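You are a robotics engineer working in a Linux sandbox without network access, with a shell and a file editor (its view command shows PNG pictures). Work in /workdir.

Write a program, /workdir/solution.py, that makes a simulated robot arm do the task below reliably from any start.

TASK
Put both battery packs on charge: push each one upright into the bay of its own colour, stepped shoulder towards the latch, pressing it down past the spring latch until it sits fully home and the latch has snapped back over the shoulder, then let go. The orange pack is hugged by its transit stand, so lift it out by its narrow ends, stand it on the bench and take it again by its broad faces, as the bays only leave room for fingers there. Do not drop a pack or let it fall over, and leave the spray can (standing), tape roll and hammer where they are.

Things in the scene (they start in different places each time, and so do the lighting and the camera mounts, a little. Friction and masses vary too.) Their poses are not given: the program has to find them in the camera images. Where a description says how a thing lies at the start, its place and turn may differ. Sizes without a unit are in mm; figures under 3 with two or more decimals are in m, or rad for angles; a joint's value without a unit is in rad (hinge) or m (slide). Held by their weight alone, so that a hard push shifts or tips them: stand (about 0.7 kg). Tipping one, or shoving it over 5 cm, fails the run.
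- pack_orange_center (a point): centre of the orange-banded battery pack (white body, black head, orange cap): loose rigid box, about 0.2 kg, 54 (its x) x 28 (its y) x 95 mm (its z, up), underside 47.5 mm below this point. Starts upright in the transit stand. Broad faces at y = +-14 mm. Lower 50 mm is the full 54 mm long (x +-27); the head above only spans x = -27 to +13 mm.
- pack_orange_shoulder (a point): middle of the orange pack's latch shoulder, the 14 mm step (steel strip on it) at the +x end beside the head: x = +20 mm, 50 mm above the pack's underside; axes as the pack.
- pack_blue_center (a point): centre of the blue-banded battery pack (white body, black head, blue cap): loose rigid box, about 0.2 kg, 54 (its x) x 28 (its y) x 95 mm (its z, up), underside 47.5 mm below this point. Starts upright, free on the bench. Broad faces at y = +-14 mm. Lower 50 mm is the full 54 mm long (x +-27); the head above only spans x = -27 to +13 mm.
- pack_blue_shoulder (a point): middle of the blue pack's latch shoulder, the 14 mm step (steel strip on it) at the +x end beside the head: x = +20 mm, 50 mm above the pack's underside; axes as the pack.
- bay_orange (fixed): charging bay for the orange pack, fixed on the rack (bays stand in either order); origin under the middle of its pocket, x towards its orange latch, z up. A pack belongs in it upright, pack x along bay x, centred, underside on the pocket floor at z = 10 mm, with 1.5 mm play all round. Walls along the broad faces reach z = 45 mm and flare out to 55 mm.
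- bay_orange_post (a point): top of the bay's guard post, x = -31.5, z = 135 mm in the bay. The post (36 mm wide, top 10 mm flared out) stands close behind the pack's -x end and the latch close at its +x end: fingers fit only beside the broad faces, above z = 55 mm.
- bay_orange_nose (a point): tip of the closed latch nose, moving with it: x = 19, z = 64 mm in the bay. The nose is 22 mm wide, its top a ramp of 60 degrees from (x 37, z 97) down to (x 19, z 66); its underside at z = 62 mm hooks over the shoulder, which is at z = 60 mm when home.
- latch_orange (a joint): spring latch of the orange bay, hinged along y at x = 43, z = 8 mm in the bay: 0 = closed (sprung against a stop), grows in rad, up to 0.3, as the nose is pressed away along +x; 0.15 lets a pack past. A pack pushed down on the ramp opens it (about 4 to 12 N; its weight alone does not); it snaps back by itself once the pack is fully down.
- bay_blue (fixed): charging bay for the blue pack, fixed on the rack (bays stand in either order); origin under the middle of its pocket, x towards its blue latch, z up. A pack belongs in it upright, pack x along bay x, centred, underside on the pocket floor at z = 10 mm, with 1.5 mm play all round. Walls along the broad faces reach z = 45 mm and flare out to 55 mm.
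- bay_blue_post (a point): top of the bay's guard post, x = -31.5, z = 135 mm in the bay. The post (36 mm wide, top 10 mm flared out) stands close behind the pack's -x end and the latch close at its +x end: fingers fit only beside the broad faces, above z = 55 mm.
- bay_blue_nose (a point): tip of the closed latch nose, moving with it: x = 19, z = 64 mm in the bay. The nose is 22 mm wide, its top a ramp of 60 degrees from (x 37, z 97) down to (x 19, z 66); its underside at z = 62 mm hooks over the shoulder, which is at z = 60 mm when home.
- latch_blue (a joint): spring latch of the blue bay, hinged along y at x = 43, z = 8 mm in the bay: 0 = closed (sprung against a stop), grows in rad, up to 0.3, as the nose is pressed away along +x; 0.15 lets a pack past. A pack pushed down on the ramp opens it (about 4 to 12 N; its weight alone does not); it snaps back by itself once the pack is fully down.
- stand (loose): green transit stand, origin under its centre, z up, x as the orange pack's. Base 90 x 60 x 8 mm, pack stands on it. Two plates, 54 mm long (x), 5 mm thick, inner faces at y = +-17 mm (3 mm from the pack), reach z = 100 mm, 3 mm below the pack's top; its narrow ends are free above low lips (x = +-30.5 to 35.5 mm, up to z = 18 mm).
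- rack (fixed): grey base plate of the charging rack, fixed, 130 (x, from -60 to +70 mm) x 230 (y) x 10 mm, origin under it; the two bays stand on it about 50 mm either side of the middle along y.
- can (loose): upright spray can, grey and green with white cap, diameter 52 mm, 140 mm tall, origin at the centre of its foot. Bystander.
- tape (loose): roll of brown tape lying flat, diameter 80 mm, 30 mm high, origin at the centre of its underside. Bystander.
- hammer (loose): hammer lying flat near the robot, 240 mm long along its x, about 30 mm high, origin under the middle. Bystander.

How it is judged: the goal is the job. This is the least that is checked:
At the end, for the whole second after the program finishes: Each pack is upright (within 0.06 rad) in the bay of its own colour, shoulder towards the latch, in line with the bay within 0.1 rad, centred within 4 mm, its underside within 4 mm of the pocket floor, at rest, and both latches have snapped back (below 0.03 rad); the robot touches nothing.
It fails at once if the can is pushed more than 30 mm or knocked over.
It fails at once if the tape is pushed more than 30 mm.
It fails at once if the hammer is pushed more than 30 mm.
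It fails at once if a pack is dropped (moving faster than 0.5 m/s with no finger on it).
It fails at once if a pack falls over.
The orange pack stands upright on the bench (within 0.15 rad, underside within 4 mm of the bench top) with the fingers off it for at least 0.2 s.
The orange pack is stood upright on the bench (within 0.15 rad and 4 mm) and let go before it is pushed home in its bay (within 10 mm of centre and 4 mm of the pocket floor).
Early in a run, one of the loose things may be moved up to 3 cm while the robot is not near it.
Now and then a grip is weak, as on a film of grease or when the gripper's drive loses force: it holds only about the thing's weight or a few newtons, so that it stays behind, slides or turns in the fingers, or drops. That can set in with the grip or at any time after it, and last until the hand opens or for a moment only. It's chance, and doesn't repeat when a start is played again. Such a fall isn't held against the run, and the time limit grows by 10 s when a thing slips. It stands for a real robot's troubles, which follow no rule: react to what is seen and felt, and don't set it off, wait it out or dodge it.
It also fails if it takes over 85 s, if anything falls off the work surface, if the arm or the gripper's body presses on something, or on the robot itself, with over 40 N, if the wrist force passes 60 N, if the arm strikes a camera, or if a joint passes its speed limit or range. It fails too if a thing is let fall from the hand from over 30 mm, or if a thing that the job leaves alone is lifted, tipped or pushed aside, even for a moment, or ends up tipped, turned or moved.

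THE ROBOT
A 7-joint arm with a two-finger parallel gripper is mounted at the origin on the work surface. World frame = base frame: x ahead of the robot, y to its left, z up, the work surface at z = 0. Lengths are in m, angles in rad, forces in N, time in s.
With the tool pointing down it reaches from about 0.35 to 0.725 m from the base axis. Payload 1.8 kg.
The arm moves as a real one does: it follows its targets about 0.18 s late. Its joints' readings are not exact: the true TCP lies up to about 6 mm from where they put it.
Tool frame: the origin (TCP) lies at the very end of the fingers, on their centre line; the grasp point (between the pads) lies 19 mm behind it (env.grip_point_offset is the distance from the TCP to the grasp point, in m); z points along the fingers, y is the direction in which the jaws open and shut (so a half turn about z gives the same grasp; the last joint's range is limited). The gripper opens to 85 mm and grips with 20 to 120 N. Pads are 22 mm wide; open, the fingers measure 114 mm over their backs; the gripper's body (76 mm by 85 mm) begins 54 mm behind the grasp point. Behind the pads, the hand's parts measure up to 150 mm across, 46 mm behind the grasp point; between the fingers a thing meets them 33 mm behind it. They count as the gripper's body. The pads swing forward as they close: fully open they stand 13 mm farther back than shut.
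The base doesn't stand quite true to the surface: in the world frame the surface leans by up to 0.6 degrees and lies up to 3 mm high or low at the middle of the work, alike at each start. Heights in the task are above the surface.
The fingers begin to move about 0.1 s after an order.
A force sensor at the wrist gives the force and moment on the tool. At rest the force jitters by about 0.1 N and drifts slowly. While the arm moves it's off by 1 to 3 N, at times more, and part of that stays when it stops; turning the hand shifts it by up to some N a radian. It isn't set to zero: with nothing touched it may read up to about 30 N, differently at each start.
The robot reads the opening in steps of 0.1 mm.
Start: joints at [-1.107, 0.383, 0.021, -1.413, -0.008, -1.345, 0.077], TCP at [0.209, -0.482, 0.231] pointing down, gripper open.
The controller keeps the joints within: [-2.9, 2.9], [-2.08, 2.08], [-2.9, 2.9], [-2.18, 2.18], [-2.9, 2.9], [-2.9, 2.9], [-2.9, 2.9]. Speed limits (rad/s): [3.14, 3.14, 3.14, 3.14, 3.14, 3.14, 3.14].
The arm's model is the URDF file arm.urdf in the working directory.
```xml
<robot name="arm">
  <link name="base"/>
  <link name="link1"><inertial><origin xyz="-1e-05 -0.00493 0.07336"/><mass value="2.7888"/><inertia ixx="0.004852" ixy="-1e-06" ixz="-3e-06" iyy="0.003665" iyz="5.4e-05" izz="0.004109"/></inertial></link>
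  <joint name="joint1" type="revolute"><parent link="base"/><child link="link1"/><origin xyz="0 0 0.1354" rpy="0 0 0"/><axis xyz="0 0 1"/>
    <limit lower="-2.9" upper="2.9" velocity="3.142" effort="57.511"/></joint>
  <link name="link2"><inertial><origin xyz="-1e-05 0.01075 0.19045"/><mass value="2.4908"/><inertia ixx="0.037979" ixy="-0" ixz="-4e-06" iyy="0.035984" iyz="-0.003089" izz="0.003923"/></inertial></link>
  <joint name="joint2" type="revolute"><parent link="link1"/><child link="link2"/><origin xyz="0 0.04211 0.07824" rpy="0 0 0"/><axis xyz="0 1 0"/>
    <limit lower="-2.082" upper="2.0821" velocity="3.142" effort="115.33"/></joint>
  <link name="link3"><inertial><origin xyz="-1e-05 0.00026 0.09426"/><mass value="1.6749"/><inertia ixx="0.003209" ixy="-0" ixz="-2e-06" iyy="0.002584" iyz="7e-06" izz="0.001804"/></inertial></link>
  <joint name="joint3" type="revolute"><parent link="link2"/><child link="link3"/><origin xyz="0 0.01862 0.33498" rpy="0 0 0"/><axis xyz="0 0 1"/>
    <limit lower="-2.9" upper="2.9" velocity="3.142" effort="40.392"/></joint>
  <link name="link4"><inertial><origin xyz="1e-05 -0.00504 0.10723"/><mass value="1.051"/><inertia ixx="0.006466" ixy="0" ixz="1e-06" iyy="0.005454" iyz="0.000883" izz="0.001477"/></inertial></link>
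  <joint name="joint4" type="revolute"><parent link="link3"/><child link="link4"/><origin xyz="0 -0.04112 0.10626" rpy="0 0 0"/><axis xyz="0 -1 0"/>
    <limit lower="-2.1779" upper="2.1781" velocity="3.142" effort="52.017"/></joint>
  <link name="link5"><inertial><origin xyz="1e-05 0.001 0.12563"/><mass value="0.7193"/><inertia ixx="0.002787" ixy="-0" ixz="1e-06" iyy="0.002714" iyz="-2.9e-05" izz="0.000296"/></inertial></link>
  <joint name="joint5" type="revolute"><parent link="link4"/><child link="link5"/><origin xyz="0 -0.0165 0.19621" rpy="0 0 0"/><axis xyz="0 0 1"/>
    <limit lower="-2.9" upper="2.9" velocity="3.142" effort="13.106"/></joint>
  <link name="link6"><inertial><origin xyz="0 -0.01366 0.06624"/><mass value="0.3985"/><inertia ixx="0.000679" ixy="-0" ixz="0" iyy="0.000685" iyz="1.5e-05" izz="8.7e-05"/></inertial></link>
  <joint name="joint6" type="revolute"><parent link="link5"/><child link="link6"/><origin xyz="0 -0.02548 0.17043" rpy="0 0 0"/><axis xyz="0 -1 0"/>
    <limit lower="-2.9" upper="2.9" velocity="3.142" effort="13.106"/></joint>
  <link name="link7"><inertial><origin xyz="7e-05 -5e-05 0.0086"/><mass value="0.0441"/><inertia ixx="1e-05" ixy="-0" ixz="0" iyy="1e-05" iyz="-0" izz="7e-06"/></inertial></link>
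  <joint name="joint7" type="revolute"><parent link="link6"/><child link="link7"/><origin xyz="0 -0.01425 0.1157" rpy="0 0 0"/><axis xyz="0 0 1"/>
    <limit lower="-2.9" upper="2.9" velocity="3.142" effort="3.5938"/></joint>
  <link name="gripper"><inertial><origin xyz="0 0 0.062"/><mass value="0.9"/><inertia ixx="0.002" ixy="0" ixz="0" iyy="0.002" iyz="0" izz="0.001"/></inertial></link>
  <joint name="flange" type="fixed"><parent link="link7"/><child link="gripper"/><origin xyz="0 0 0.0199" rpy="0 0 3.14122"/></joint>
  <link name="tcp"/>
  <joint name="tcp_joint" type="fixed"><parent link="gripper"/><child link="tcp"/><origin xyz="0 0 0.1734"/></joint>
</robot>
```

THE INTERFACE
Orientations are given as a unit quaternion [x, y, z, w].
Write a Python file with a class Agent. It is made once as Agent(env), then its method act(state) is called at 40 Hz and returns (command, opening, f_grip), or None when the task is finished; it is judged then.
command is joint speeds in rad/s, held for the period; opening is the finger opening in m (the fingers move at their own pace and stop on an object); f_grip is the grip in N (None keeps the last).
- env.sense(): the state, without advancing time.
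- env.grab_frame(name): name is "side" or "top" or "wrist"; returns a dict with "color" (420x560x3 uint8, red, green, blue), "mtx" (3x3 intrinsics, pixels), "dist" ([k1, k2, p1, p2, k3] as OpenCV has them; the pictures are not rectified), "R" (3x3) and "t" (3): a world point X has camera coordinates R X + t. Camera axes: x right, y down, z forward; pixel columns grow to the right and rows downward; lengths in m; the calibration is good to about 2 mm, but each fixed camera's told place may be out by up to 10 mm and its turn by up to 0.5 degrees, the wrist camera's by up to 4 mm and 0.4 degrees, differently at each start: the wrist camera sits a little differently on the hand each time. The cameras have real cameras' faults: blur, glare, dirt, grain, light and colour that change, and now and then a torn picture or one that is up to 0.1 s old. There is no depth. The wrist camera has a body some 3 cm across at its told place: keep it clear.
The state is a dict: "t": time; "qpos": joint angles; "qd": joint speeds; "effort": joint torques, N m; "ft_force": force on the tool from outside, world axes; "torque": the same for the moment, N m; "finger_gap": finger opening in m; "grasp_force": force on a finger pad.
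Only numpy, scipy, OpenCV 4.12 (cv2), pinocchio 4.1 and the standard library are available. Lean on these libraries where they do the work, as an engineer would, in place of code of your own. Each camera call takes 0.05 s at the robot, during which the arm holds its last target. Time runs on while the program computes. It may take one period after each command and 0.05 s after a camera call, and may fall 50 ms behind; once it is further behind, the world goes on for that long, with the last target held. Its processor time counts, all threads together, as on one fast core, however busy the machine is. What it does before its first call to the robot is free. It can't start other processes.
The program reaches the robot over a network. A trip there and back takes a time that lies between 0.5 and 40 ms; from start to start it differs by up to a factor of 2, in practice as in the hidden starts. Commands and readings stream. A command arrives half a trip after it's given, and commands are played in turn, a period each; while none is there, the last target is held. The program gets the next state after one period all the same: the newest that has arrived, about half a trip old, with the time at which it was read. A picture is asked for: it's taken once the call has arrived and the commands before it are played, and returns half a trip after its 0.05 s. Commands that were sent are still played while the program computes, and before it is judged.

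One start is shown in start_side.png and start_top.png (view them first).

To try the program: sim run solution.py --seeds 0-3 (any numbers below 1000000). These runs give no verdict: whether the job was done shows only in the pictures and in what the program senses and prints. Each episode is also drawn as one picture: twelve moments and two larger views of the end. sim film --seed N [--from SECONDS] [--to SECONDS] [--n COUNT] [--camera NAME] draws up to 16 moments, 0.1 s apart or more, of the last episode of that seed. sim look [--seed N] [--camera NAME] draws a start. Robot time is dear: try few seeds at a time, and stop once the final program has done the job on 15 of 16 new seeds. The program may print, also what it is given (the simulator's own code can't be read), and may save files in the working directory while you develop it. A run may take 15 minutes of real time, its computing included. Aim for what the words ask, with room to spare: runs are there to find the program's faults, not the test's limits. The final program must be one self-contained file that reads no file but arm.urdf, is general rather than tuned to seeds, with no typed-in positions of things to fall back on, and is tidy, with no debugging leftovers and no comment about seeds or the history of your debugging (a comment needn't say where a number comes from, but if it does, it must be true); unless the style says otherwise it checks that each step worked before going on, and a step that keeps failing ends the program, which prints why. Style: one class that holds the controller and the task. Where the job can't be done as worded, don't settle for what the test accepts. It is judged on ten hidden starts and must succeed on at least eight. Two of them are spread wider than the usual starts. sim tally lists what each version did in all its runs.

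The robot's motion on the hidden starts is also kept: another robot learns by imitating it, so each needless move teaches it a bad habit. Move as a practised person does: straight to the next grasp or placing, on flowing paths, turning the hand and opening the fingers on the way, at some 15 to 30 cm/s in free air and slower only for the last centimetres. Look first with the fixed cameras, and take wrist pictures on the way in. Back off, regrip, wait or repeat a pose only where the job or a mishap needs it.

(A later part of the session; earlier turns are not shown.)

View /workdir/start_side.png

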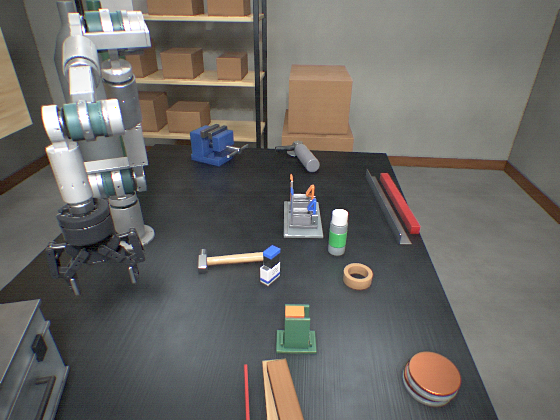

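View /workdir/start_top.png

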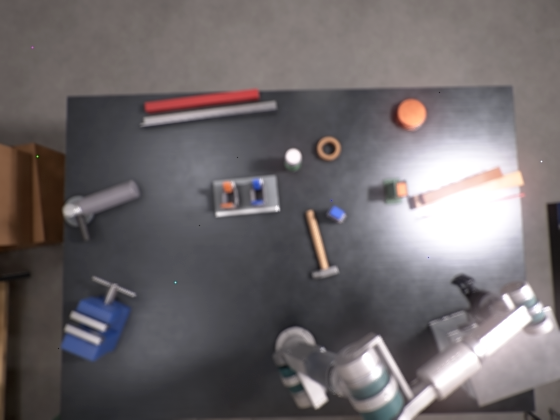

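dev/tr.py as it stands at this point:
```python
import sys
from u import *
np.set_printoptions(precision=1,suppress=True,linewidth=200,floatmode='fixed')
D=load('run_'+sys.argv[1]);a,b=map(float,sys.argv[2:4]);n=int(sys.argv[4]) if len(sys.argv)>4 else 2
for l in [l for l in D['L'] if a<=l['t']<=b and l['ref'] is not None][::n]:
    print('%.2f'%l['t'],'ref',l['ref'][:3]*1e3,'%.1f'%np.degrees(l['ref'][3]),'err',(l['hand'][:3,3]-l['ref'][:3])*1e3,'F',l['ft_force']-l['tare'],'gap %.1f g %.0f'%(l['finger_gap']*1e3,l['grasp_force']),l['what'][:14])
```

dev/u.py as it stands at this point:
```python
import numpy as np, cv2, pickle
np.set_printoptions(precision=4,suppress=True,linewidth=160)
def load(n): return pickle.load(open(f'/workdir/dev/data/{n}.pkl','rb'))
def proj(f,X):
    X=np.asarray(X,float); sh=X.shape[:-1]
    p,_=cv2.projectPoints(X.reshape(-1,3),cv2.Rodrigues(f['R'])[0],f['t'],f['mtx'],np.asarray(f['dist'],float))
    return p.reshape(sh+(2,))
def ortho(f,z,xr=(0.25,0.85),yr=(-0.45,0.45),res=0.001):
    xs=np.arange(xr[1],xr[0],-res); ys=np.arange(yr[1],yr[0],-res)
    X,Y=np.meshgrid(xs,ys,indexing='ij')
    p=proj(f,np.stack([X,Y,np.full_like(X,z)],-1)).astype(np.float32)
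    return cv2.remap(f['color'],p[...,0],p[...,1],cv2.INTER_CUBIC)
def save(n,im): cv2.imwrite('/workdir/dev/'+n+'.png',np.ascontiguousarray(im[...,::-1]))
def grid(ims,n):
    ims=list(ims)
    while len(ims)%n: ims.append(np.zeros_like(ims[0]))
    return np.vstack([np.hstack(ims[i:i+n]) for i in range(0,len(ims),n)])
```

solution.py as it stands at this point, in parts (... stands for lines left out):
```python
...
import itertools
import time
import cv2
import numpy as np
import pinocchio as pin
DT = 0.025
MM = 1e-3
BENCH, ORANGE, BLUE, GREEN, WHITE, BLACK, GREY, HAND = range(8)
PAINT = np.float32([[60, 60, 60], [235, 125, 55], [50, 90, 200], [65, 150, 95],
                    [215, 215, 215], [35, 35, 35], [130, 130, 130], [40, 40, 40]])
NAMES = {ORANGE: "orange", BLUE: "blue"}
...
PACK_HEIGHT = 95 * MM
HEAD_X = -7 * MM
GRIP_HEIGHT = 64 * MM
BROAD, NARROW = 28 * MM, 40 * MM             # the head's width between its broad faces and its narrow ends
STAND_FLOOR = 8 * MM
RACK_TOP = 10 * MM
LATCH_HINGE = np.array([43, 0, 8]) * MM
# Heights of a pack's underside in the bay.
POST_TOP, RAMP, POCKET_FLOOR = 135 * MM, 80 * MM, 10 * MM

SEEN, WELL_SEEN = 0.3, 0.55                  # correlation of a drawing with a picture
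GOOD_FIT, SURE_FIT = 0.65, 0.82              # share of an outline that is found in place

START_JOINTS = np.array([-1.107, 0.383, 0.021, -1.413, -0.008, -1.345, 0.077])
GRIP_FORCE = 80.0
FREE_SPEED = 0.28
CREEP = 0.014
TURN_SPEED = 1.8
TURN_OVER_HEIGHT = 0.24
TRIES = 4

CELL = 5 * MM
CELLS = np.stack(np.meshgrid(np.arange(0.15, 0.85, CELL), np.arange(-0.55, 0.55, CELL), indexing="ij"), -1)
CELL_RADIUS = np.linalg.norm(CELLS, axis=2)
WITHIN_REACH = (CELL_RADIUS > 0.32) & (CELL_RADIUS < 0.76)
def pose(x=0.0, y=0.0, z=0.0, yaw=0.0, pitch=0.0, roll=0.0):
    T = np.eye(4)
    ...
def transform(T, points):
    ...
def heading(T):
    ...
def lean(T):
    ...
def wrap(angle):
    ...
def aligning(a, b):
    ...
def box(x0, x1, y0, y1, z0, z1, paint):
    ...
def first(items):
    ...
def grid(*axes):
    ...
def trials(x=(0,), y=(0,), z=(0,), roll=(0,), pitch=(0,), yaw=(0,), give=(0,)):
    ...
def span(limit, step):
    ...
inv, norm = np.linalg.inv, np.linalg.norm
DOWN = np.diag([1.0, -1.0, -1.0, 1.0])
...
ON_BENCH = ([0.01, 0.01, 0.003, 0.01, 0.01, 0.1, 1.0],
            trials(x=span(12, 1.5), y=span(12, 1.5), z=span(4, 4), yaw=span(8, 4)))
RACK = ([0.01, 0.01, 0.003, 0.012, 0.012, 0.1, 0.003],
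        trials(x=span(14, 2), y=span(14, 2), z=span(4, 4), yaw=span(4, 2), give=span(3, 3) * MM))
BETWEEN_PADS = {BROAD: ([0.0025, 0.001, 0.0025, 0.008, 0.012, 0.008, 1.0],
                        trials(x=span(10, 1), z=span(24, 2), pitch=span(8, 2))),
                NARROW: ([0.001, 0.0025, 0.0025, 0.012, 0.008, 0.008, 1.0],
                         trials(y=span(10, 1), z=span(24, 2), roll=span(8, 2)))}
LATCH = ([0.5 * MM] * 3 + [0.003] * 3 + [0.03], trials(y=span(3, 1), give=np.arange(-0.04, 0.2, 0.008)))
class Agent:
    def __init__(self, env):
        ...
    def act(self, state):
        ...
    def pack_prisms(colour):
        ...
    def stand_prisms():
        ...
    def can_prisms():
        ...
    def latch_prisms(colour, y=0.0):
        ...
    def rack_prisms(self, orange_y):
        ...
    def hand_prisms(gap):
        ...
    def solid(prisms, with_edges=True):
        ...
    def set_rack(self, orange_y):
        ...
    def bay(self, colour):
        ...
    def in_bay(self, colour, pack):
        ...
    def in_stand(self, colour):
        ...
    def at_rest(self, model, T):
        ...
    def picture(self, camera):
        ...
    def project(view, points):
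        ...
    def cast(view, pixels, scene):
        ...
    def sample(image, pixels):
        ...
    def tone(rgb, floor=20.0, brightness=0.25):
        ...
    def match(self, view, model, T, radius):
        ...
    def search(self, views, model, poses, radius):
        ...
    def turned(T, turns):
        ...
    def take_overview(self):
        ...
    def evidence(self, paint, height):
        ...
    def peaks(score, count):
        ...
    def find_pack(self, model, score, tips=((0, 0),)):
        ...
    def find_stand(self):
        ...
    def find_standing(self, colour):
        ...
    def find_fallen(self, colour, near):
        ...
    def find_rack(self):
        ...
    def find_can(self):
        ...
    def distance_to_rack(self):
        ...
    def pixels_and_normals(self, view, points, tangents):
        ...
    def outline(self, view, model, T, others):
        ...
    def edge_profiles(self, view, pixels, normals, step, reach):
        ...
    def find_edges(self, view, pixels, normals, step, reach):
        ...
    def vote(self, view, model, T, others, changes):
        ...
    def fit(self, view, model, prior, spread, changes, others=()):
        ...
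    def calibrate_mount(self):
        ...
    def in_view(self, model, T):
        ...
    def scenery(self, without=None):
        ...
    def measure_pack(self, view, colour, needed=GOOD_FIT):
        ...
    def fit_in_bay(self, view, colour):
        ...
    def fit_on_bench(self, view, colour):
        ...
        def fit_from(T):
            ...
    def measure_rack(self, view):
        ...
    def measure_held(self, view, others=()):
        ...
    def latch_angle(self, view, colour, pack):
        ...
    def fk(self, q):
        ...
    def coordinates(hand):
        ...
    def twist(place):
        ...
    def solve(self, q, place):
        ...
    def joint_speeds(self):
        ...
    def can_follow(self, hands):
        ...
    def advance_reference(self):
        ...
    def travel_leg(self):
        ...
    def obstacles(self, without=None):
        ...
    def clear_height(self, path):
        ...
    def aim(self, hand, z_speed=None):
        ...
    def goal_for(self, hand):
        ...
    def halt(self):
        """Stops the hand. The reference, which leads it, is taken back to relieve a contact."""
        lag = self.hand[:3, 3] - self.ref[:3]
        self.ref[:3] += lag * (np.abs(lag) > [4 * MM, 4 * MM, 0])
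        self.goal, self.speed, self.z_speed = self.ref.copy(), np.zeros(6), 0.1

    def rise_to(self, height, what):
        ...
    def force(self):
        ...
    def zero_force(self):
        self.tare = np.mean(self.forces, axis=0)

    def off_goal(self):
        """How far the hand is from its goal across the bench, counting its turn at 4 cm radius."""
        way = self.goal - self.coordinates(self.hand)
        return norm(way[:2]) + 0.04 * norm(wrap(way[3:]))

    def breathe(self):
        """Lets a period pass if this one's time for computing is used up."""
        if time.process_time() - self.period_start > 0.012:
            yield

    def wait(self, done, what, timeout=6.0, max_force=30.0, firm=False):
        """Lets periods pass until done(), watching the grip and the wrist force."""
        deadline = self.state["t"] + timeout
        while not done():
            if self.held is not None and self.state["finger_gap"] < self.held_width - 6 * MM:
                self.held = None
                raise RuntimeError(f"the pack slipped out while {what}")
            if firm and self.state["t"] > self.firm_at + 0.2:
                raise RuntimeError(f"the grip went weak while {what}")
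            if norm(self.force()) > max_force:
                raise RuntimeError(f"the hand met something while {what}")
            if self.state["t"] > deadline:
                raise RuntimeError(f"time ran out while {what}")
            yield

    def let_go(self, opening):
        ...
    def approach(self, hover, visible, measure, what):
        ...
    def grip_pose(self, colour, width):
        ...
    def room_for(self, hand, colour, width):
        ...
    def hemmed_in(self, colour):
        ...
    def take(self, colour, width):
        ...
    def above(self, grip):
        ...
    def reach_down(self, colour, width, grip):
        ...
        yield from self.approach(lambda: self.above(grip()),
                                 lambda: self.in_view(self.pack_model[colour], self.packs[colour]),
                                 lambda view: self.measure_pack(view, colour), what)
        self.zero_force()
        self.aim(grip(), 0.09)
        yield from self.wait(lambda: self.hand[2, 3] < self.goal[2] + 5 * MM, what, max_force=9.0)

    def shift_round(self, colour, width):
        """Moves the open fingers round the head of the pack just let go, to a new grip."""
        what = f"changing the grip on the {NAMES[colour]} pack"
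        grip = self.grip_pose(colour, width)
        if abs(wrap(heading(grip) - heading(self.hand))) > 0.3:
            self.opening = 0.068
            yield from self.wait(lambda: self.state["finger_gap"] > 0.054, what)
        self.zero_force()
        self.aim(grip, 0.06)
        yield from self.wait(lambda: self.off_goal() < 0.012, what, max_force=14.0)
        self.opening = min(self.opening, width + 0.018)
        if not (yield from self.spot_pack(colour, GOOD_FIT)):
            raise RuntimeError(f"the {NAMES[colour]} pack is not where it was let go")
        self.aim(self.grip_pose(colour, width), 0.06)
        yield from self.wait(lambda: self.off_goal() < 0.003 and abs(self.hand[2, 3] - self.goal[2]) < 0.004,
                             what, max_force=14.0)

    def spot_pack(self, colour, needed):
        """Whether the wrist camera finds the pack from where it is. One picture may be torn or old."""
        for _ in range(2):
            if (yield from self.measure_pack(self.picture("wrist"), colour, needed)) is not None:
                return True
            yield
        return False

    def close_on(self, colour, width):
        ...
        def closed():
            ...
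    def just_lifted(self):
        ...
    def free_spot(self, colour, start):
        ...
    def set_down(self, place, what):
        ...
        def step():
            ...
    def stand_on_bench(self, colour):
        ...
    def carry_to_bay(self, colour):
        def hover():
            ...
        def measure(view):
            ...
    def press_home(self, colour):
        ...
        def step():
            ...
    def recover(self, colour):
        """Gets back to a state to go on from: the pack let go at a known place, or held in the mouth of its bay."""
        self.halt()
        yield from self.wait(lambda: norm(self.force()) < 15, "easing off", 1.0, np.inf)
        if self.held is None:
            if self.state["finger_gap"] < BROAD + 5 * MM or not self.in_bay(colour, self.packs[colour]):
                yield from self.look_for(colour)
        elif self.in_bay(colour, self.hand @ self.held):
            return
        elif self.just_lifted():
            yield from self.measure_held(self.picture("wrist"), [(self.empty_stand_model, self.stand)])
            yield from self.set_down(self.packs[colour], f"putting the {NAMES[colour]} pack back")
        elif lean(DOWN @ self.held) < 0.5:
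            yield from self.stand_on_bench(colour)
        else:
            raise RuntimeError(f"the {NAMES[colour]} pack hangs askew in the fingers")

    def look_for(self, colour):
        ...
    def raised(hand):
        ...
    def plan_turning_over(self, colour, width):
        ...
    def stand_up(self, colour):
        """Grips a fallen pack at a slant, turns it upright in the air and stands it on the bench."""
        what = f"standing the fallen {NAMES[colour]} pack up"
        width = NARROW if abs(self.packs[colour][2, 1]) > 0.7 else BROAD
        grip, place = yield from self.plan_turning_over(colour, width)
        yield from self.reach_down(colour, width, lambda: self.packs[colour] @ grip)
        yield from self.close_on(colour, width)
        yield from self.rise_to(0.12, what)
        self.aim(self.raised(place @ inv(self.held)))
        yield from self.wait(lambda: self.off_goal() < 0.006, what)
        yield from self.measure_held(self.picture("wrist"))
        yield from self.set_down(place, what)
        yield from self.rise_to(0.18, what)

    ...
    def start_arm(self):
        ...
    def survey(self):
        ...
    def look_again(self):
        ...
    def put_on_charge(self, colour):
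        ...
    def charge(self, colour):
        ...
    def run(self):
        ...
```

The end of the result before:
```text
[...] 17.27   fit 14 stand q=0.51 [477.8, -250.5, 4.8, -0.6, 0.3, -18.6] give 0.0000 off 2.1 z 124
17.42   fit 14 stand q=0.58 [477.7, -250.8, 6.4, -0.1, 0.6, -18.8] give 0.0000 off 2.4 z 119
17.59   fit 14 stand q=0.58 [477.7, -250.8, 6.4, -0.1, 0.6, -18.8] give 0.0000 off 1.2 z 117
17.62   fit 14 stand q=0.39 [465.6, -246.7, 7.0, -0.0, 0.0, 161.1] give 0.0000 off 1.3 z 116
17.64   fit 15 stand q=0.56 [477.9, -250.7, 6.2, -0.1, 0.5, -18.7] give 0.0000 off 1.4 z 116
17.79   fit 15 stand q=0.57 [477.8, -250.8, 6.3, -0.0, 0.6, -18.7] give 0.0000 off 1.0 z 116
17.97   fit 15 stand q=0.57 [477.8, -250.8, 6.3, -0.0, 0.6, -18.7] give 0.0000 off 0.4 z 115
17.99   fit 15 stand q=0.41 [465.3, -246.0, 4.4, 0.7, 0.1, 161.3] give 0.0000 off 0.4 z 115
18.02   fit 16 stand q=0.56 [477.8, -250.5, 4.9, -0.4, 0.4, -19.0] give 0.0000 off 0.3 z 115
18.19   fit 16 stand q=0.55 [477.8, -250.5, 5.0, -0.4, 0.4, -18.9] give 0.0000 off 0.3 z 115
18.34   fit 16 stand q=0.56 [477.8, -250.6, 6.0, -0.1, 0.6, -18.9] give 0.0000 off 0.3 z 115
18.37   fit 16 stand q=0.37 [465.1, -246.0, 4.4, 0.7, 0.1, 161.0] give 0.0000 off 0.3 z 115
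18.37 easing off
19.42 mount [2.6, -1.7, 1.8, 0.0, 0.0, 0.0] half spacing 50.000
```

```bash
cd /workdir/dev && python3 tr.py 14 4.1 8 3; python3 tr.py 14 15 19.4 12; python3 vf.py 14:4,6,8,12,13,15
```

View /workdir/dev/w.png

```text
4.10 ref [ 478.1 -251.0   71.0] -109.0 err [-0.4  0.2  8.8] F [-0.2 -0.1 -0.4] gap 58.0 g 0 reaching for t
4.17 ref [ 478.1 -251.0   70.7] -109.0 err [-0.4  0.1  5.0] F [-0.8 -1.1 -0.4] gap 58.0 g 0 reaching for t
4.25 ref [ 478.1 -251.0   70.6] -109.0 err [-0.4  0.1  2.6] F [-0.7 -0.4  0.5] gap 58.0 g 0 closing the fi
4.33 ref [ 478.1 -251.0   70.5] -109.0 err [-0.3  0.1  1.3] F [ 0.1 -0.6  0.2] gap 58.0 g 0 closing the fi
4.40 ref [ 478.1 -251.0   70.5] -109.0 err [-0.2  0.1  0.6] F [-0.1 -0.3  0.1] gap 50.9 g 0 closing the fi
4.47 ref [ 478.1 -251.0   70.5] -109.0 err [ 0.1 -0.1  0.3] F [ 2.1 -0.6  1.5] gap 39.9 g 5 closing the fi
4.55 ref [ 478.1 -251.0   71.1] -109.0 err [ 0.2 -0.4 -0.1] F [ 0.1 -0.6  3.9] gap 38.8 g 83 standing the o
4.62 ref [ 478.1 -251.0   77.3] -109.0 err [ 0.2 -0.5 -6.3] F [ 0.1 -0.5  5.0] gap 38.8 g 10 standing the o
4.70 ref [ 478.1 -251.0   89.7] -109.0 err [  0.2  -0.5 -18.7] F [ 0.3 -0.6  5.7] gap 38.8 g 10 standing the o
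4.78 ref [ 478.2 -251.1   70.7] -109.0 err [-0.0 -0.3  0.3] F [ 0.9 -0.5 -2.8] gap 38.8 g 10 putting the or
4.95 ref [ 478.5 -251.3   69.7] -108.9 err [-3.0  2.3 18.0] F [-0.8 -0.0 -5.4] gap 38.8 g 10 putting the or
5.03 ref [ 478.6 -251.4   68.6] -108.9 err [-1.0  1.5 21.2] F [-2.4 -1.1 -6.2] gap 38.8 g 10 putting the or
5.10 ref [ 478.7 -251.4   67.6] -108.9 err [ 2.4  1.4 15.6] F [ 1.8  0.1 -5.4] gap 38.8 g 10 putting the or
5.17 ref [ 478.7 -251.4   79.9] -108.9 err [ 2.9 -0.3  0.0] F [-1.6  1.5 11.0] gap 38.8 g 85 letting go
5.25 ref [ 478.7 -251.4   79.9] -108.9 err [ 3.2 -0.6 -0.2] F [-5.6  4.3 26.2] gap 38.8 g 87 letting go
5.33 ref [ 478.7 -251.4   79.9] -108.9 err [ 3.3 -0.6 -0.2] F [-3.2  2.5 15.5] gap 39.5 g 48 letting go
5.40 ref [ 479.3 -251.4   80.0] -108.7 err [ 2.3  2.4 -3.1] F [  3.5  -0.8 -18.5] gap 49.6 g 0 changing the g
5.58 ref [ 480.8 -251.5   80.1] -108.5 err [-5.2 -1.1 -2.4] F [  1.7  -3.3 -15.9] gap 68.0 g 0 changing the g
5.65 ref [ 481.4 -251.6   80.2] -108.4 err [-5.1 -0.2 -2.5] F [  2.2  -3.1 -16.7] gap 67.4 g 0 changing the g
5.72 ref [ 481.6 -251.6   80.2] -108.4 err [-3.2  1.3 -2.4] F [  2.9  -2.1 -16.8] gap 58.5 g 0 changing the g
5.89 ref [ 481.8 -251.6   80.2] -108.3 err [-2.4  1.3 -2.0] F [  1.8  -1.7 -16.2] gap 58.0 g 0 changing the g
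5.97 ref [ 481.8 -251.6   80.2] -108.3 err [-2.1  0.9 -1.6] F [  1.5  -1.6 -15.4] gap 58.0 g 0 changing the g
6.04 ref [ 481.8 -251.6   80.2] -108.3 err [-2.0 -0.0 -1.2] F [  1.8  -2.2 -15.5] gap 58.0 g 0 changing the g
6.12 ref [ 481.8 -251.6   79.2] -108.3 err [-1.4 -0.4  0.3] F [  1.5  -1.8 -15.7] gap 58.0 g 0 easing off
6.19 ref [ 481.8 -251.6   79.2] -108.3 err [-0.9 -0.2  0.5] F [  2.3  -1.3 -15.5] gap 58.0 g 0 easing off
6.27 ref [ 481.8 -251.6   79.2] -108.3 err [-0.7 -0.5  0.4] F [  1.5  -1.0 -15.5] gap 58.0 g 1 easing off
6.34 ref [ 481.8 -251.6   79.2] -108.3 err [-0.4 -0.6  0.5] F [  1.2  -1.7 -15.4] gap 58.0 g 0 easing off
6.42 ref [ 481.8 -251.6   79.2] -108.3 err [-0.2 -0.6  0.5] F [  1.5  -1.6 -15.4] gap 58.0 g 0 easing off
6.49 ref [ 481.8 -251.6   79.2] -108.3 err [-0.2 -0.8  0.5] F [  1.4  -1.5 -15.3] gap 58.0 g 1 easing off
6.57 ref [ 481.8 -251.6   79.2] -108.3 err [-0.1 -0.6  0.5] F [  1.3  -1.6 -15.1] gap 58.0 g 1 easing off
6.64 ref [ 481.8 -251.6   79.2] -108.3 err [-0.2 -0.8  0.5] F [  1.4  -1.5 -15.0] gap 58.0 g 1 easing off
6.72 ref [ 481.8 -251.6   79.2] -108.3 err [-0.1 -0.7  0.5] F [  1.2  -1.3 -15.1] gap 58.0 g 1 looking for th
6.79 ref [ 481.8 -251.6   79.2] -108.3 err [-0.0 -0.6  0.5] F [  1.2  -1.3 -15.5] gap 58.0 g 1 looking for th
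6.87 ref [ 481.8 -251.6   79.2] -108.3 err [ 0.6 -0.5  0.4] F [  2.4  -2.0 -16.4] gap 61.6 g 0 looking for th
6.94 ref [ 481.8 -251.6   81.2] -108.3 err [ 0.7 -0.5 -1.6] F [  2.2  -2.3 -16.0] gap 71.7 g 0 looking for th
7.02 ref [ 481.8 -251.6   89.5] -108.3 err [ 0.7 -0.4 -9.9] F [  2.2  -2.2 -16.1] gap 73.0 g 0 looking for th
7.09 ref [ 481.8 -251.6  103.9] -108.3 err [  0.7  -0.3 -24.3] F [  2.3  -2.4 -16.3] gap 73.0 g 0 looking for th
7.17 ref [ 481.8 -251.6  118.3] -108.3 err [ -0.6   0.5 -37.2] F [  3.0  -2.9 -17.6] gap 73.0 g 0 looking for th
7.24 ref [ 481.8 -251.6  127.5] -108.3 err [ -1.4   1.2 -38.4] F [  2.5  -1.7 -17.2] gap 73.0 g 0 looking for th
7.32 ref [ 481.8 -251.6  131.0] -108.3 err [ -0.7   0.4 -29.8] F [  1.5  -1.4 -15.5] gap 73.0 g 0 looking for th
7.39 ref [ 481.8 -251.6  132.3] -108.3 err [ -0.2   0.2 -19.6] F [  2.7  -2.3 -15.5] gap 73.0 g 0 looking for th
7.47 ref [ 481.8 -251.6  132.9] -108.3 err [ -0.1   0.1 -11.6] F [  2.5  -2.1 -15.2] gap 73.0 g 0 looking for th
7.63 ref [ 481.8 -251.6  133.1] -108.3 err [-0.2  0.3 -3.3] F [  2.0  -1.3 -16.0] gap 73.0 g 0 looking for th
7.71 ref [ 481.8 -251.6  133.2] -108.3 err [-0.3  0.3 -2.2] F [  2.9  -2.5 -16.6] gap 73.0 g 0 looking for th
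7.78 ref [ 481.8 -251.6  133.3] -108.3 err [-0.3  0.5 -1.5] F [  2.5  -2.2 -16.0] gap 73.0 g 0 looking for th
7.95 ref [ 481.8 -251.6  133.3] -108.3 err [-0.2  0.4 -0.8] F [  2.6  -2.1 -16.1] gap 73.0 g 0 looking for th
15.02 ref [ 208.7 -481.9  231.6] -66.6 err [-0.1  0.3 -0.7] F [  2.6  -2.3 -16.0] gap 73.0 g 0 looking for th
15.32 ref [ 236.6 -457.5  216.3] -75.5 err [-26.6 -22.6  11.5] F [  3.1  -1.6 -16.9] gap 59.1 g 0 reaching for t
15.62 ref [ 299.5 -402.2  199.3] -85.8 err [-49.4 -45.1  10.3] F [  3.1  -1.4 -15.7] gap 58.0 g 0 reaching for t
15.92 ref [ 362.6 -346.8  182.2] -94.7 err [-50.5 -46.5  10.6] F [  2.3  -2.3 -17.1] gap 58.0 g 0 reaching for t
16.22 ref [ 425.8 -291.4  165.2] -101.7 err [-51.3 -46.0  13.4] F [  2.6  -2.0 -16.2] gap 58.0 g 0 reaching for t
16.52 ref [ 471.2 -251.5  151.6] -104.9 err [-37.5 -29.4   7.6] F [  1.6  -1.8 -16.3] gap 58.0 g 0 reaching for t
16.91 ref [ 476.9 -248.5  125.4] -106.3 err [-4.1 -0.0 18.4] F [  2.4  -3.1 -15.3] gap 58.0 g 0 reaching for t
17.39 ref [ 477.3 -249.8  116.4] -108.5 err [-1.3 -1.2  3.1] F [  3.0  -1.6 -16.0] gap 58.0 g 0 reaching for t
17.79 ref [ 477.4 -249.9  115.5] -108.5 err [-0.6 -0.7  0.1] F [  2.2  -1.8 -16.3] gap 58.0 g 0 reaching for t
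18.19 ref [ 477.4 -249.9  115.5] -108.5 err [-0.2  0.2 -0.3] F [  2.4  -2.3 -16.2] gap 58.0 g 0 reaching for t
18.49 ref [ 477.4 -249.9  115.2] -108.5 err [-0.2  0.2 -0.0] F [  2.5  -2.2 -16.1] gap 58.0 g 0 easing off
18.79 ref [ 477.4 -249.9  115.2] -108.5 err [-0.2  0.2 -0.3] F [  2.6  -2.3 -16.1] gap 58.0 g 0 easing off
19.09 ref [ 477.4 -249.9  115.2] -108.5 err [-0.2  0.2 -0.3] F [  2.5  -2.3 -16.1] gap 58.0 g 0 easing off
19.39 ref [ 477.4 -249.9  114.9] -108.5 err [-0.0  0.4  0.0] F [  2.5  -2.1 -16.1] gap 58.0 g 0 easing off
[ WARN:0@1.022] global loadsave.cpp:1063 imwrite_ Unsupported depth image for selected encoder is fallbacked to CV_8U.
libpng warning: Image height exceeds user limit in IHDR
libpng error: Invalid IHDR data
```

```text
The path /workdir/dev/w.png does not exist. Please provide a valid path.
```

```bash
cd /workdir/dev && echo "from u import grid" >> off.py && python3 vf.py 14:4,6,8,12,13,15
```

View /workdir/dev/w.png

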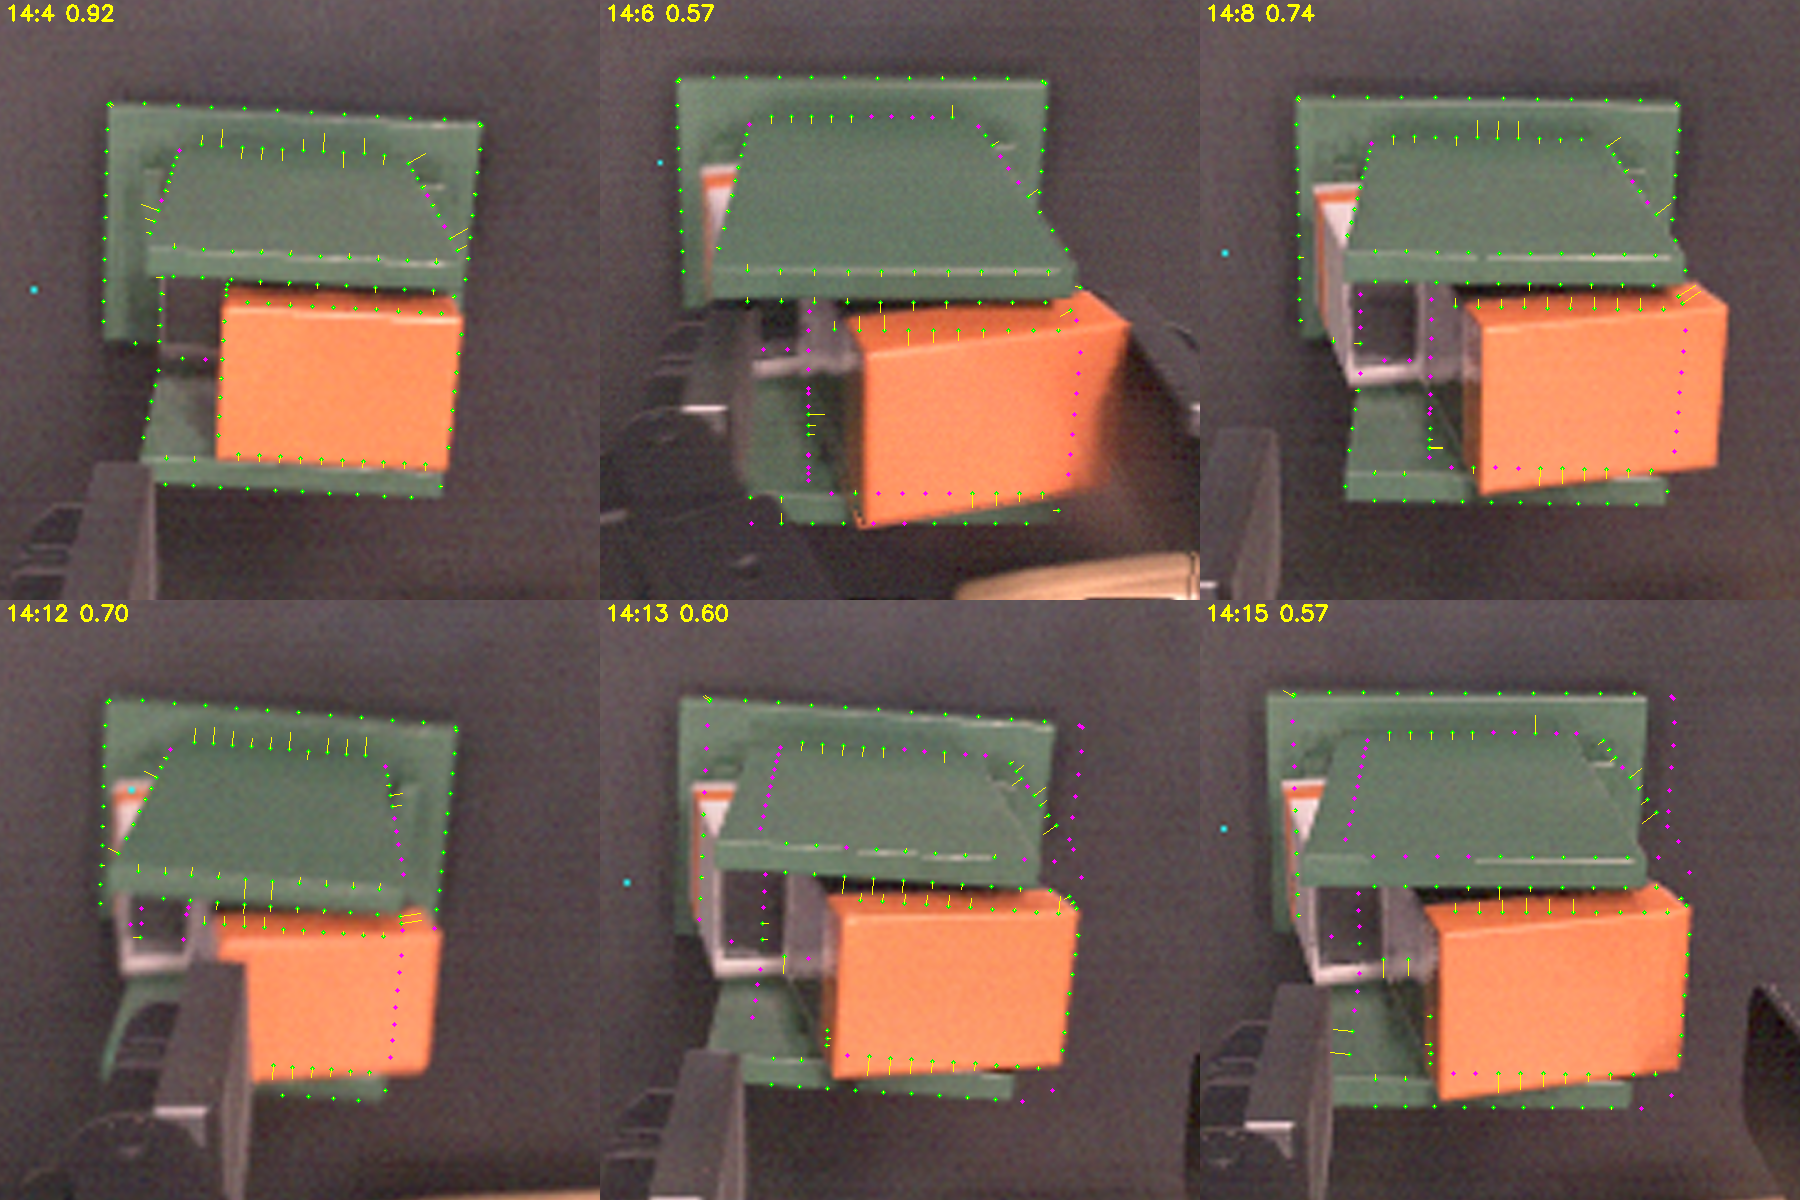

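```bash
cd /workdir && python3 - <<'E'
s=open('solution.py').read()
def rep(a,b):
    global s
    assert s.count(a)==1,(s.count(a),a)
    s=s.replace(a,b)
rep('''        """Stops the hand. The reference, which leads it, is taken back to relieve a contact."""
        lag = self.hand[:3, 3] - self.ref[:3]
        self.ref[:3] += lag * (np.abs(lag) > [4 * MM, 4 * MM, 0])
''','''        """Stops the reference. As it leads the hand, it is taken back if it leads downwards or into a contact."""
        self.ref[2] = max(self.ref[2], self.hand[2, 3])
        if norm(self.force()) > MAX_FORCE:
            self.ref[:3] = self.hand[:3, 3]
''')
rep("timeout=6.0, max_force=30.0,","timeout=6.0, max_force=MAX_FORCE,")
rep("GRIP_FORCE = 80.0\n","GRIP_FORCE = 80.0\nMAX_FORCE = 30.0\n")
rep('''        yield from self.wait(lambda: norm(self.force()) < 15, "easing off", 1.0, np.inf)
''','''        yield from self.wait(self.settled, "stopping", 2.0, np.inf)
''')
rep('''    def breathe(''','''    def settled(self):
        return self.off_goal() < 4 * MM and abs(self.goal[2] - self.hand[2, 3]) < 4 * MM

    def breathe(''')
i=s.index('    def shift_round(');j=s.index('    def spot_pack(')
s=s[:i]+'''    def shift_round(self, colour, width):
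        """Moves the open fingers round the head of the pack just let go, to a new grip."""
        what = f"changing the grip on the {NAMES[colour]} pack"
        grip = self.grip_pose(colour, width)
        if abs(wrap(heading(grip) - heading(self.hand))) > 0.3:
            self.opening = 0.068
            yield from self.wait(lambda: self.state["finger_gap"] > 0.054, what)
        self.aim(grip, 0.06)
        yield from self.wait(lambda: self.off_goal() < 0.012, what, max_force=np.inf)
        self.opening = min(self.opening, width + 0.018)
        if not self.in_stand(colour) and not (yield from self.spot_pack(colour, GOOD_FIT)):
            raise RuntimeError(f"the {NAMES[colour]} pack is not where it was let go")
        self.aim(self.grip_pose(colour, width), 0.06)
        yield from self.wait(self.settled, what, max_force=16.0)

'''.replace("what, max_force=np.inf","what, max_force=16.0")+s[j:]
rep('''        yield from self.wait(lambda: self.off_goal() < 0.006, what)
        yield from self.measure_held''','''        yield from self.wait(self.settled, what)
        yield from self.measure_held''')
open('solution.py','w').write(s)
E
sed -n '/def recover/,/def look_for/p' solution.py; cd dev; python3 - <<'E'
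from u import *
for s in (6,7,8,9,10,11,12,13):
    L=load('run_%d'%s)['L'];t0=[l for l in L if l['what'].startswith('letting')][0]['tare']
    F=[np.linalg.norm(l['ft_force']-t0) for l in L if l['what'].startswith('changing')]
    lg=[i for i,l in enumerate(L) if l['what'].startswith('letting') and not L[i+1]['what'].startswith('letting')]
    print(s,round(max(F),1),[round(np.linalg.norm(L[i+1]['ft_force']-L[i]['tare']),1) for i in lg])
E
```

```text
    def recover(self, colour):
        """Gets back to a state to go on from: the pack let go at a known place, or held in the mouth of its bay."""
        self.halt()
        yield from self.wait(self.settled, "stopping", 2.0, np.inf)
        if self.held is None:
            if self.state["finger_gap"] < BROAD + 5 * MM or not self.in_bay(colour, self.packs[colour]):
                yield from self.look_for(colour)
        elif self.in_bay(colour, self.hand @ self.held):
            return
        elif self.just_lifted():
            yield from self.measure_held(self.picture("wrist"), [(self.empty_stand_model, self.stand)])
            yield from self.set_down(self.packs[colour], f"putting the {NAMES[colour]} pack back")
        elif lean(DOWN @ self.held) < 0.5:
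            yield from self.stand_on_bench(colour)
        else:
            raise RuntimeError(f"the {NAMES[colour]} pack hangs askew in the fingers")

    def look_for(self, colour):
6 4.4 [np.float64(0.7), np.float64(1.5), np.float64(2.4)]
7 3.5 [np.float64(1.3), np.float64(1.4), np.float64(1.1)]
8 6.6 [np.float64(2.5), np.float64(0.8), np.float64(1.7)]
9 5.3 [np.float64(3.8), np.float64(2.0), np.float64(2.1)]
10 4.8 [np.float64(1.5), np.float64(1.1), np.float64(2.0)]
11 4.7 [np.float64(1.8), np.float64(2.0), np.float64(1.0)]
12 4.7 [np.float64(3.4), np.float64(2.2), np.float64(2.4)]
13 5.3 [np.float64(1.9), np.float64(1.8), np.float64(3.5)]
```

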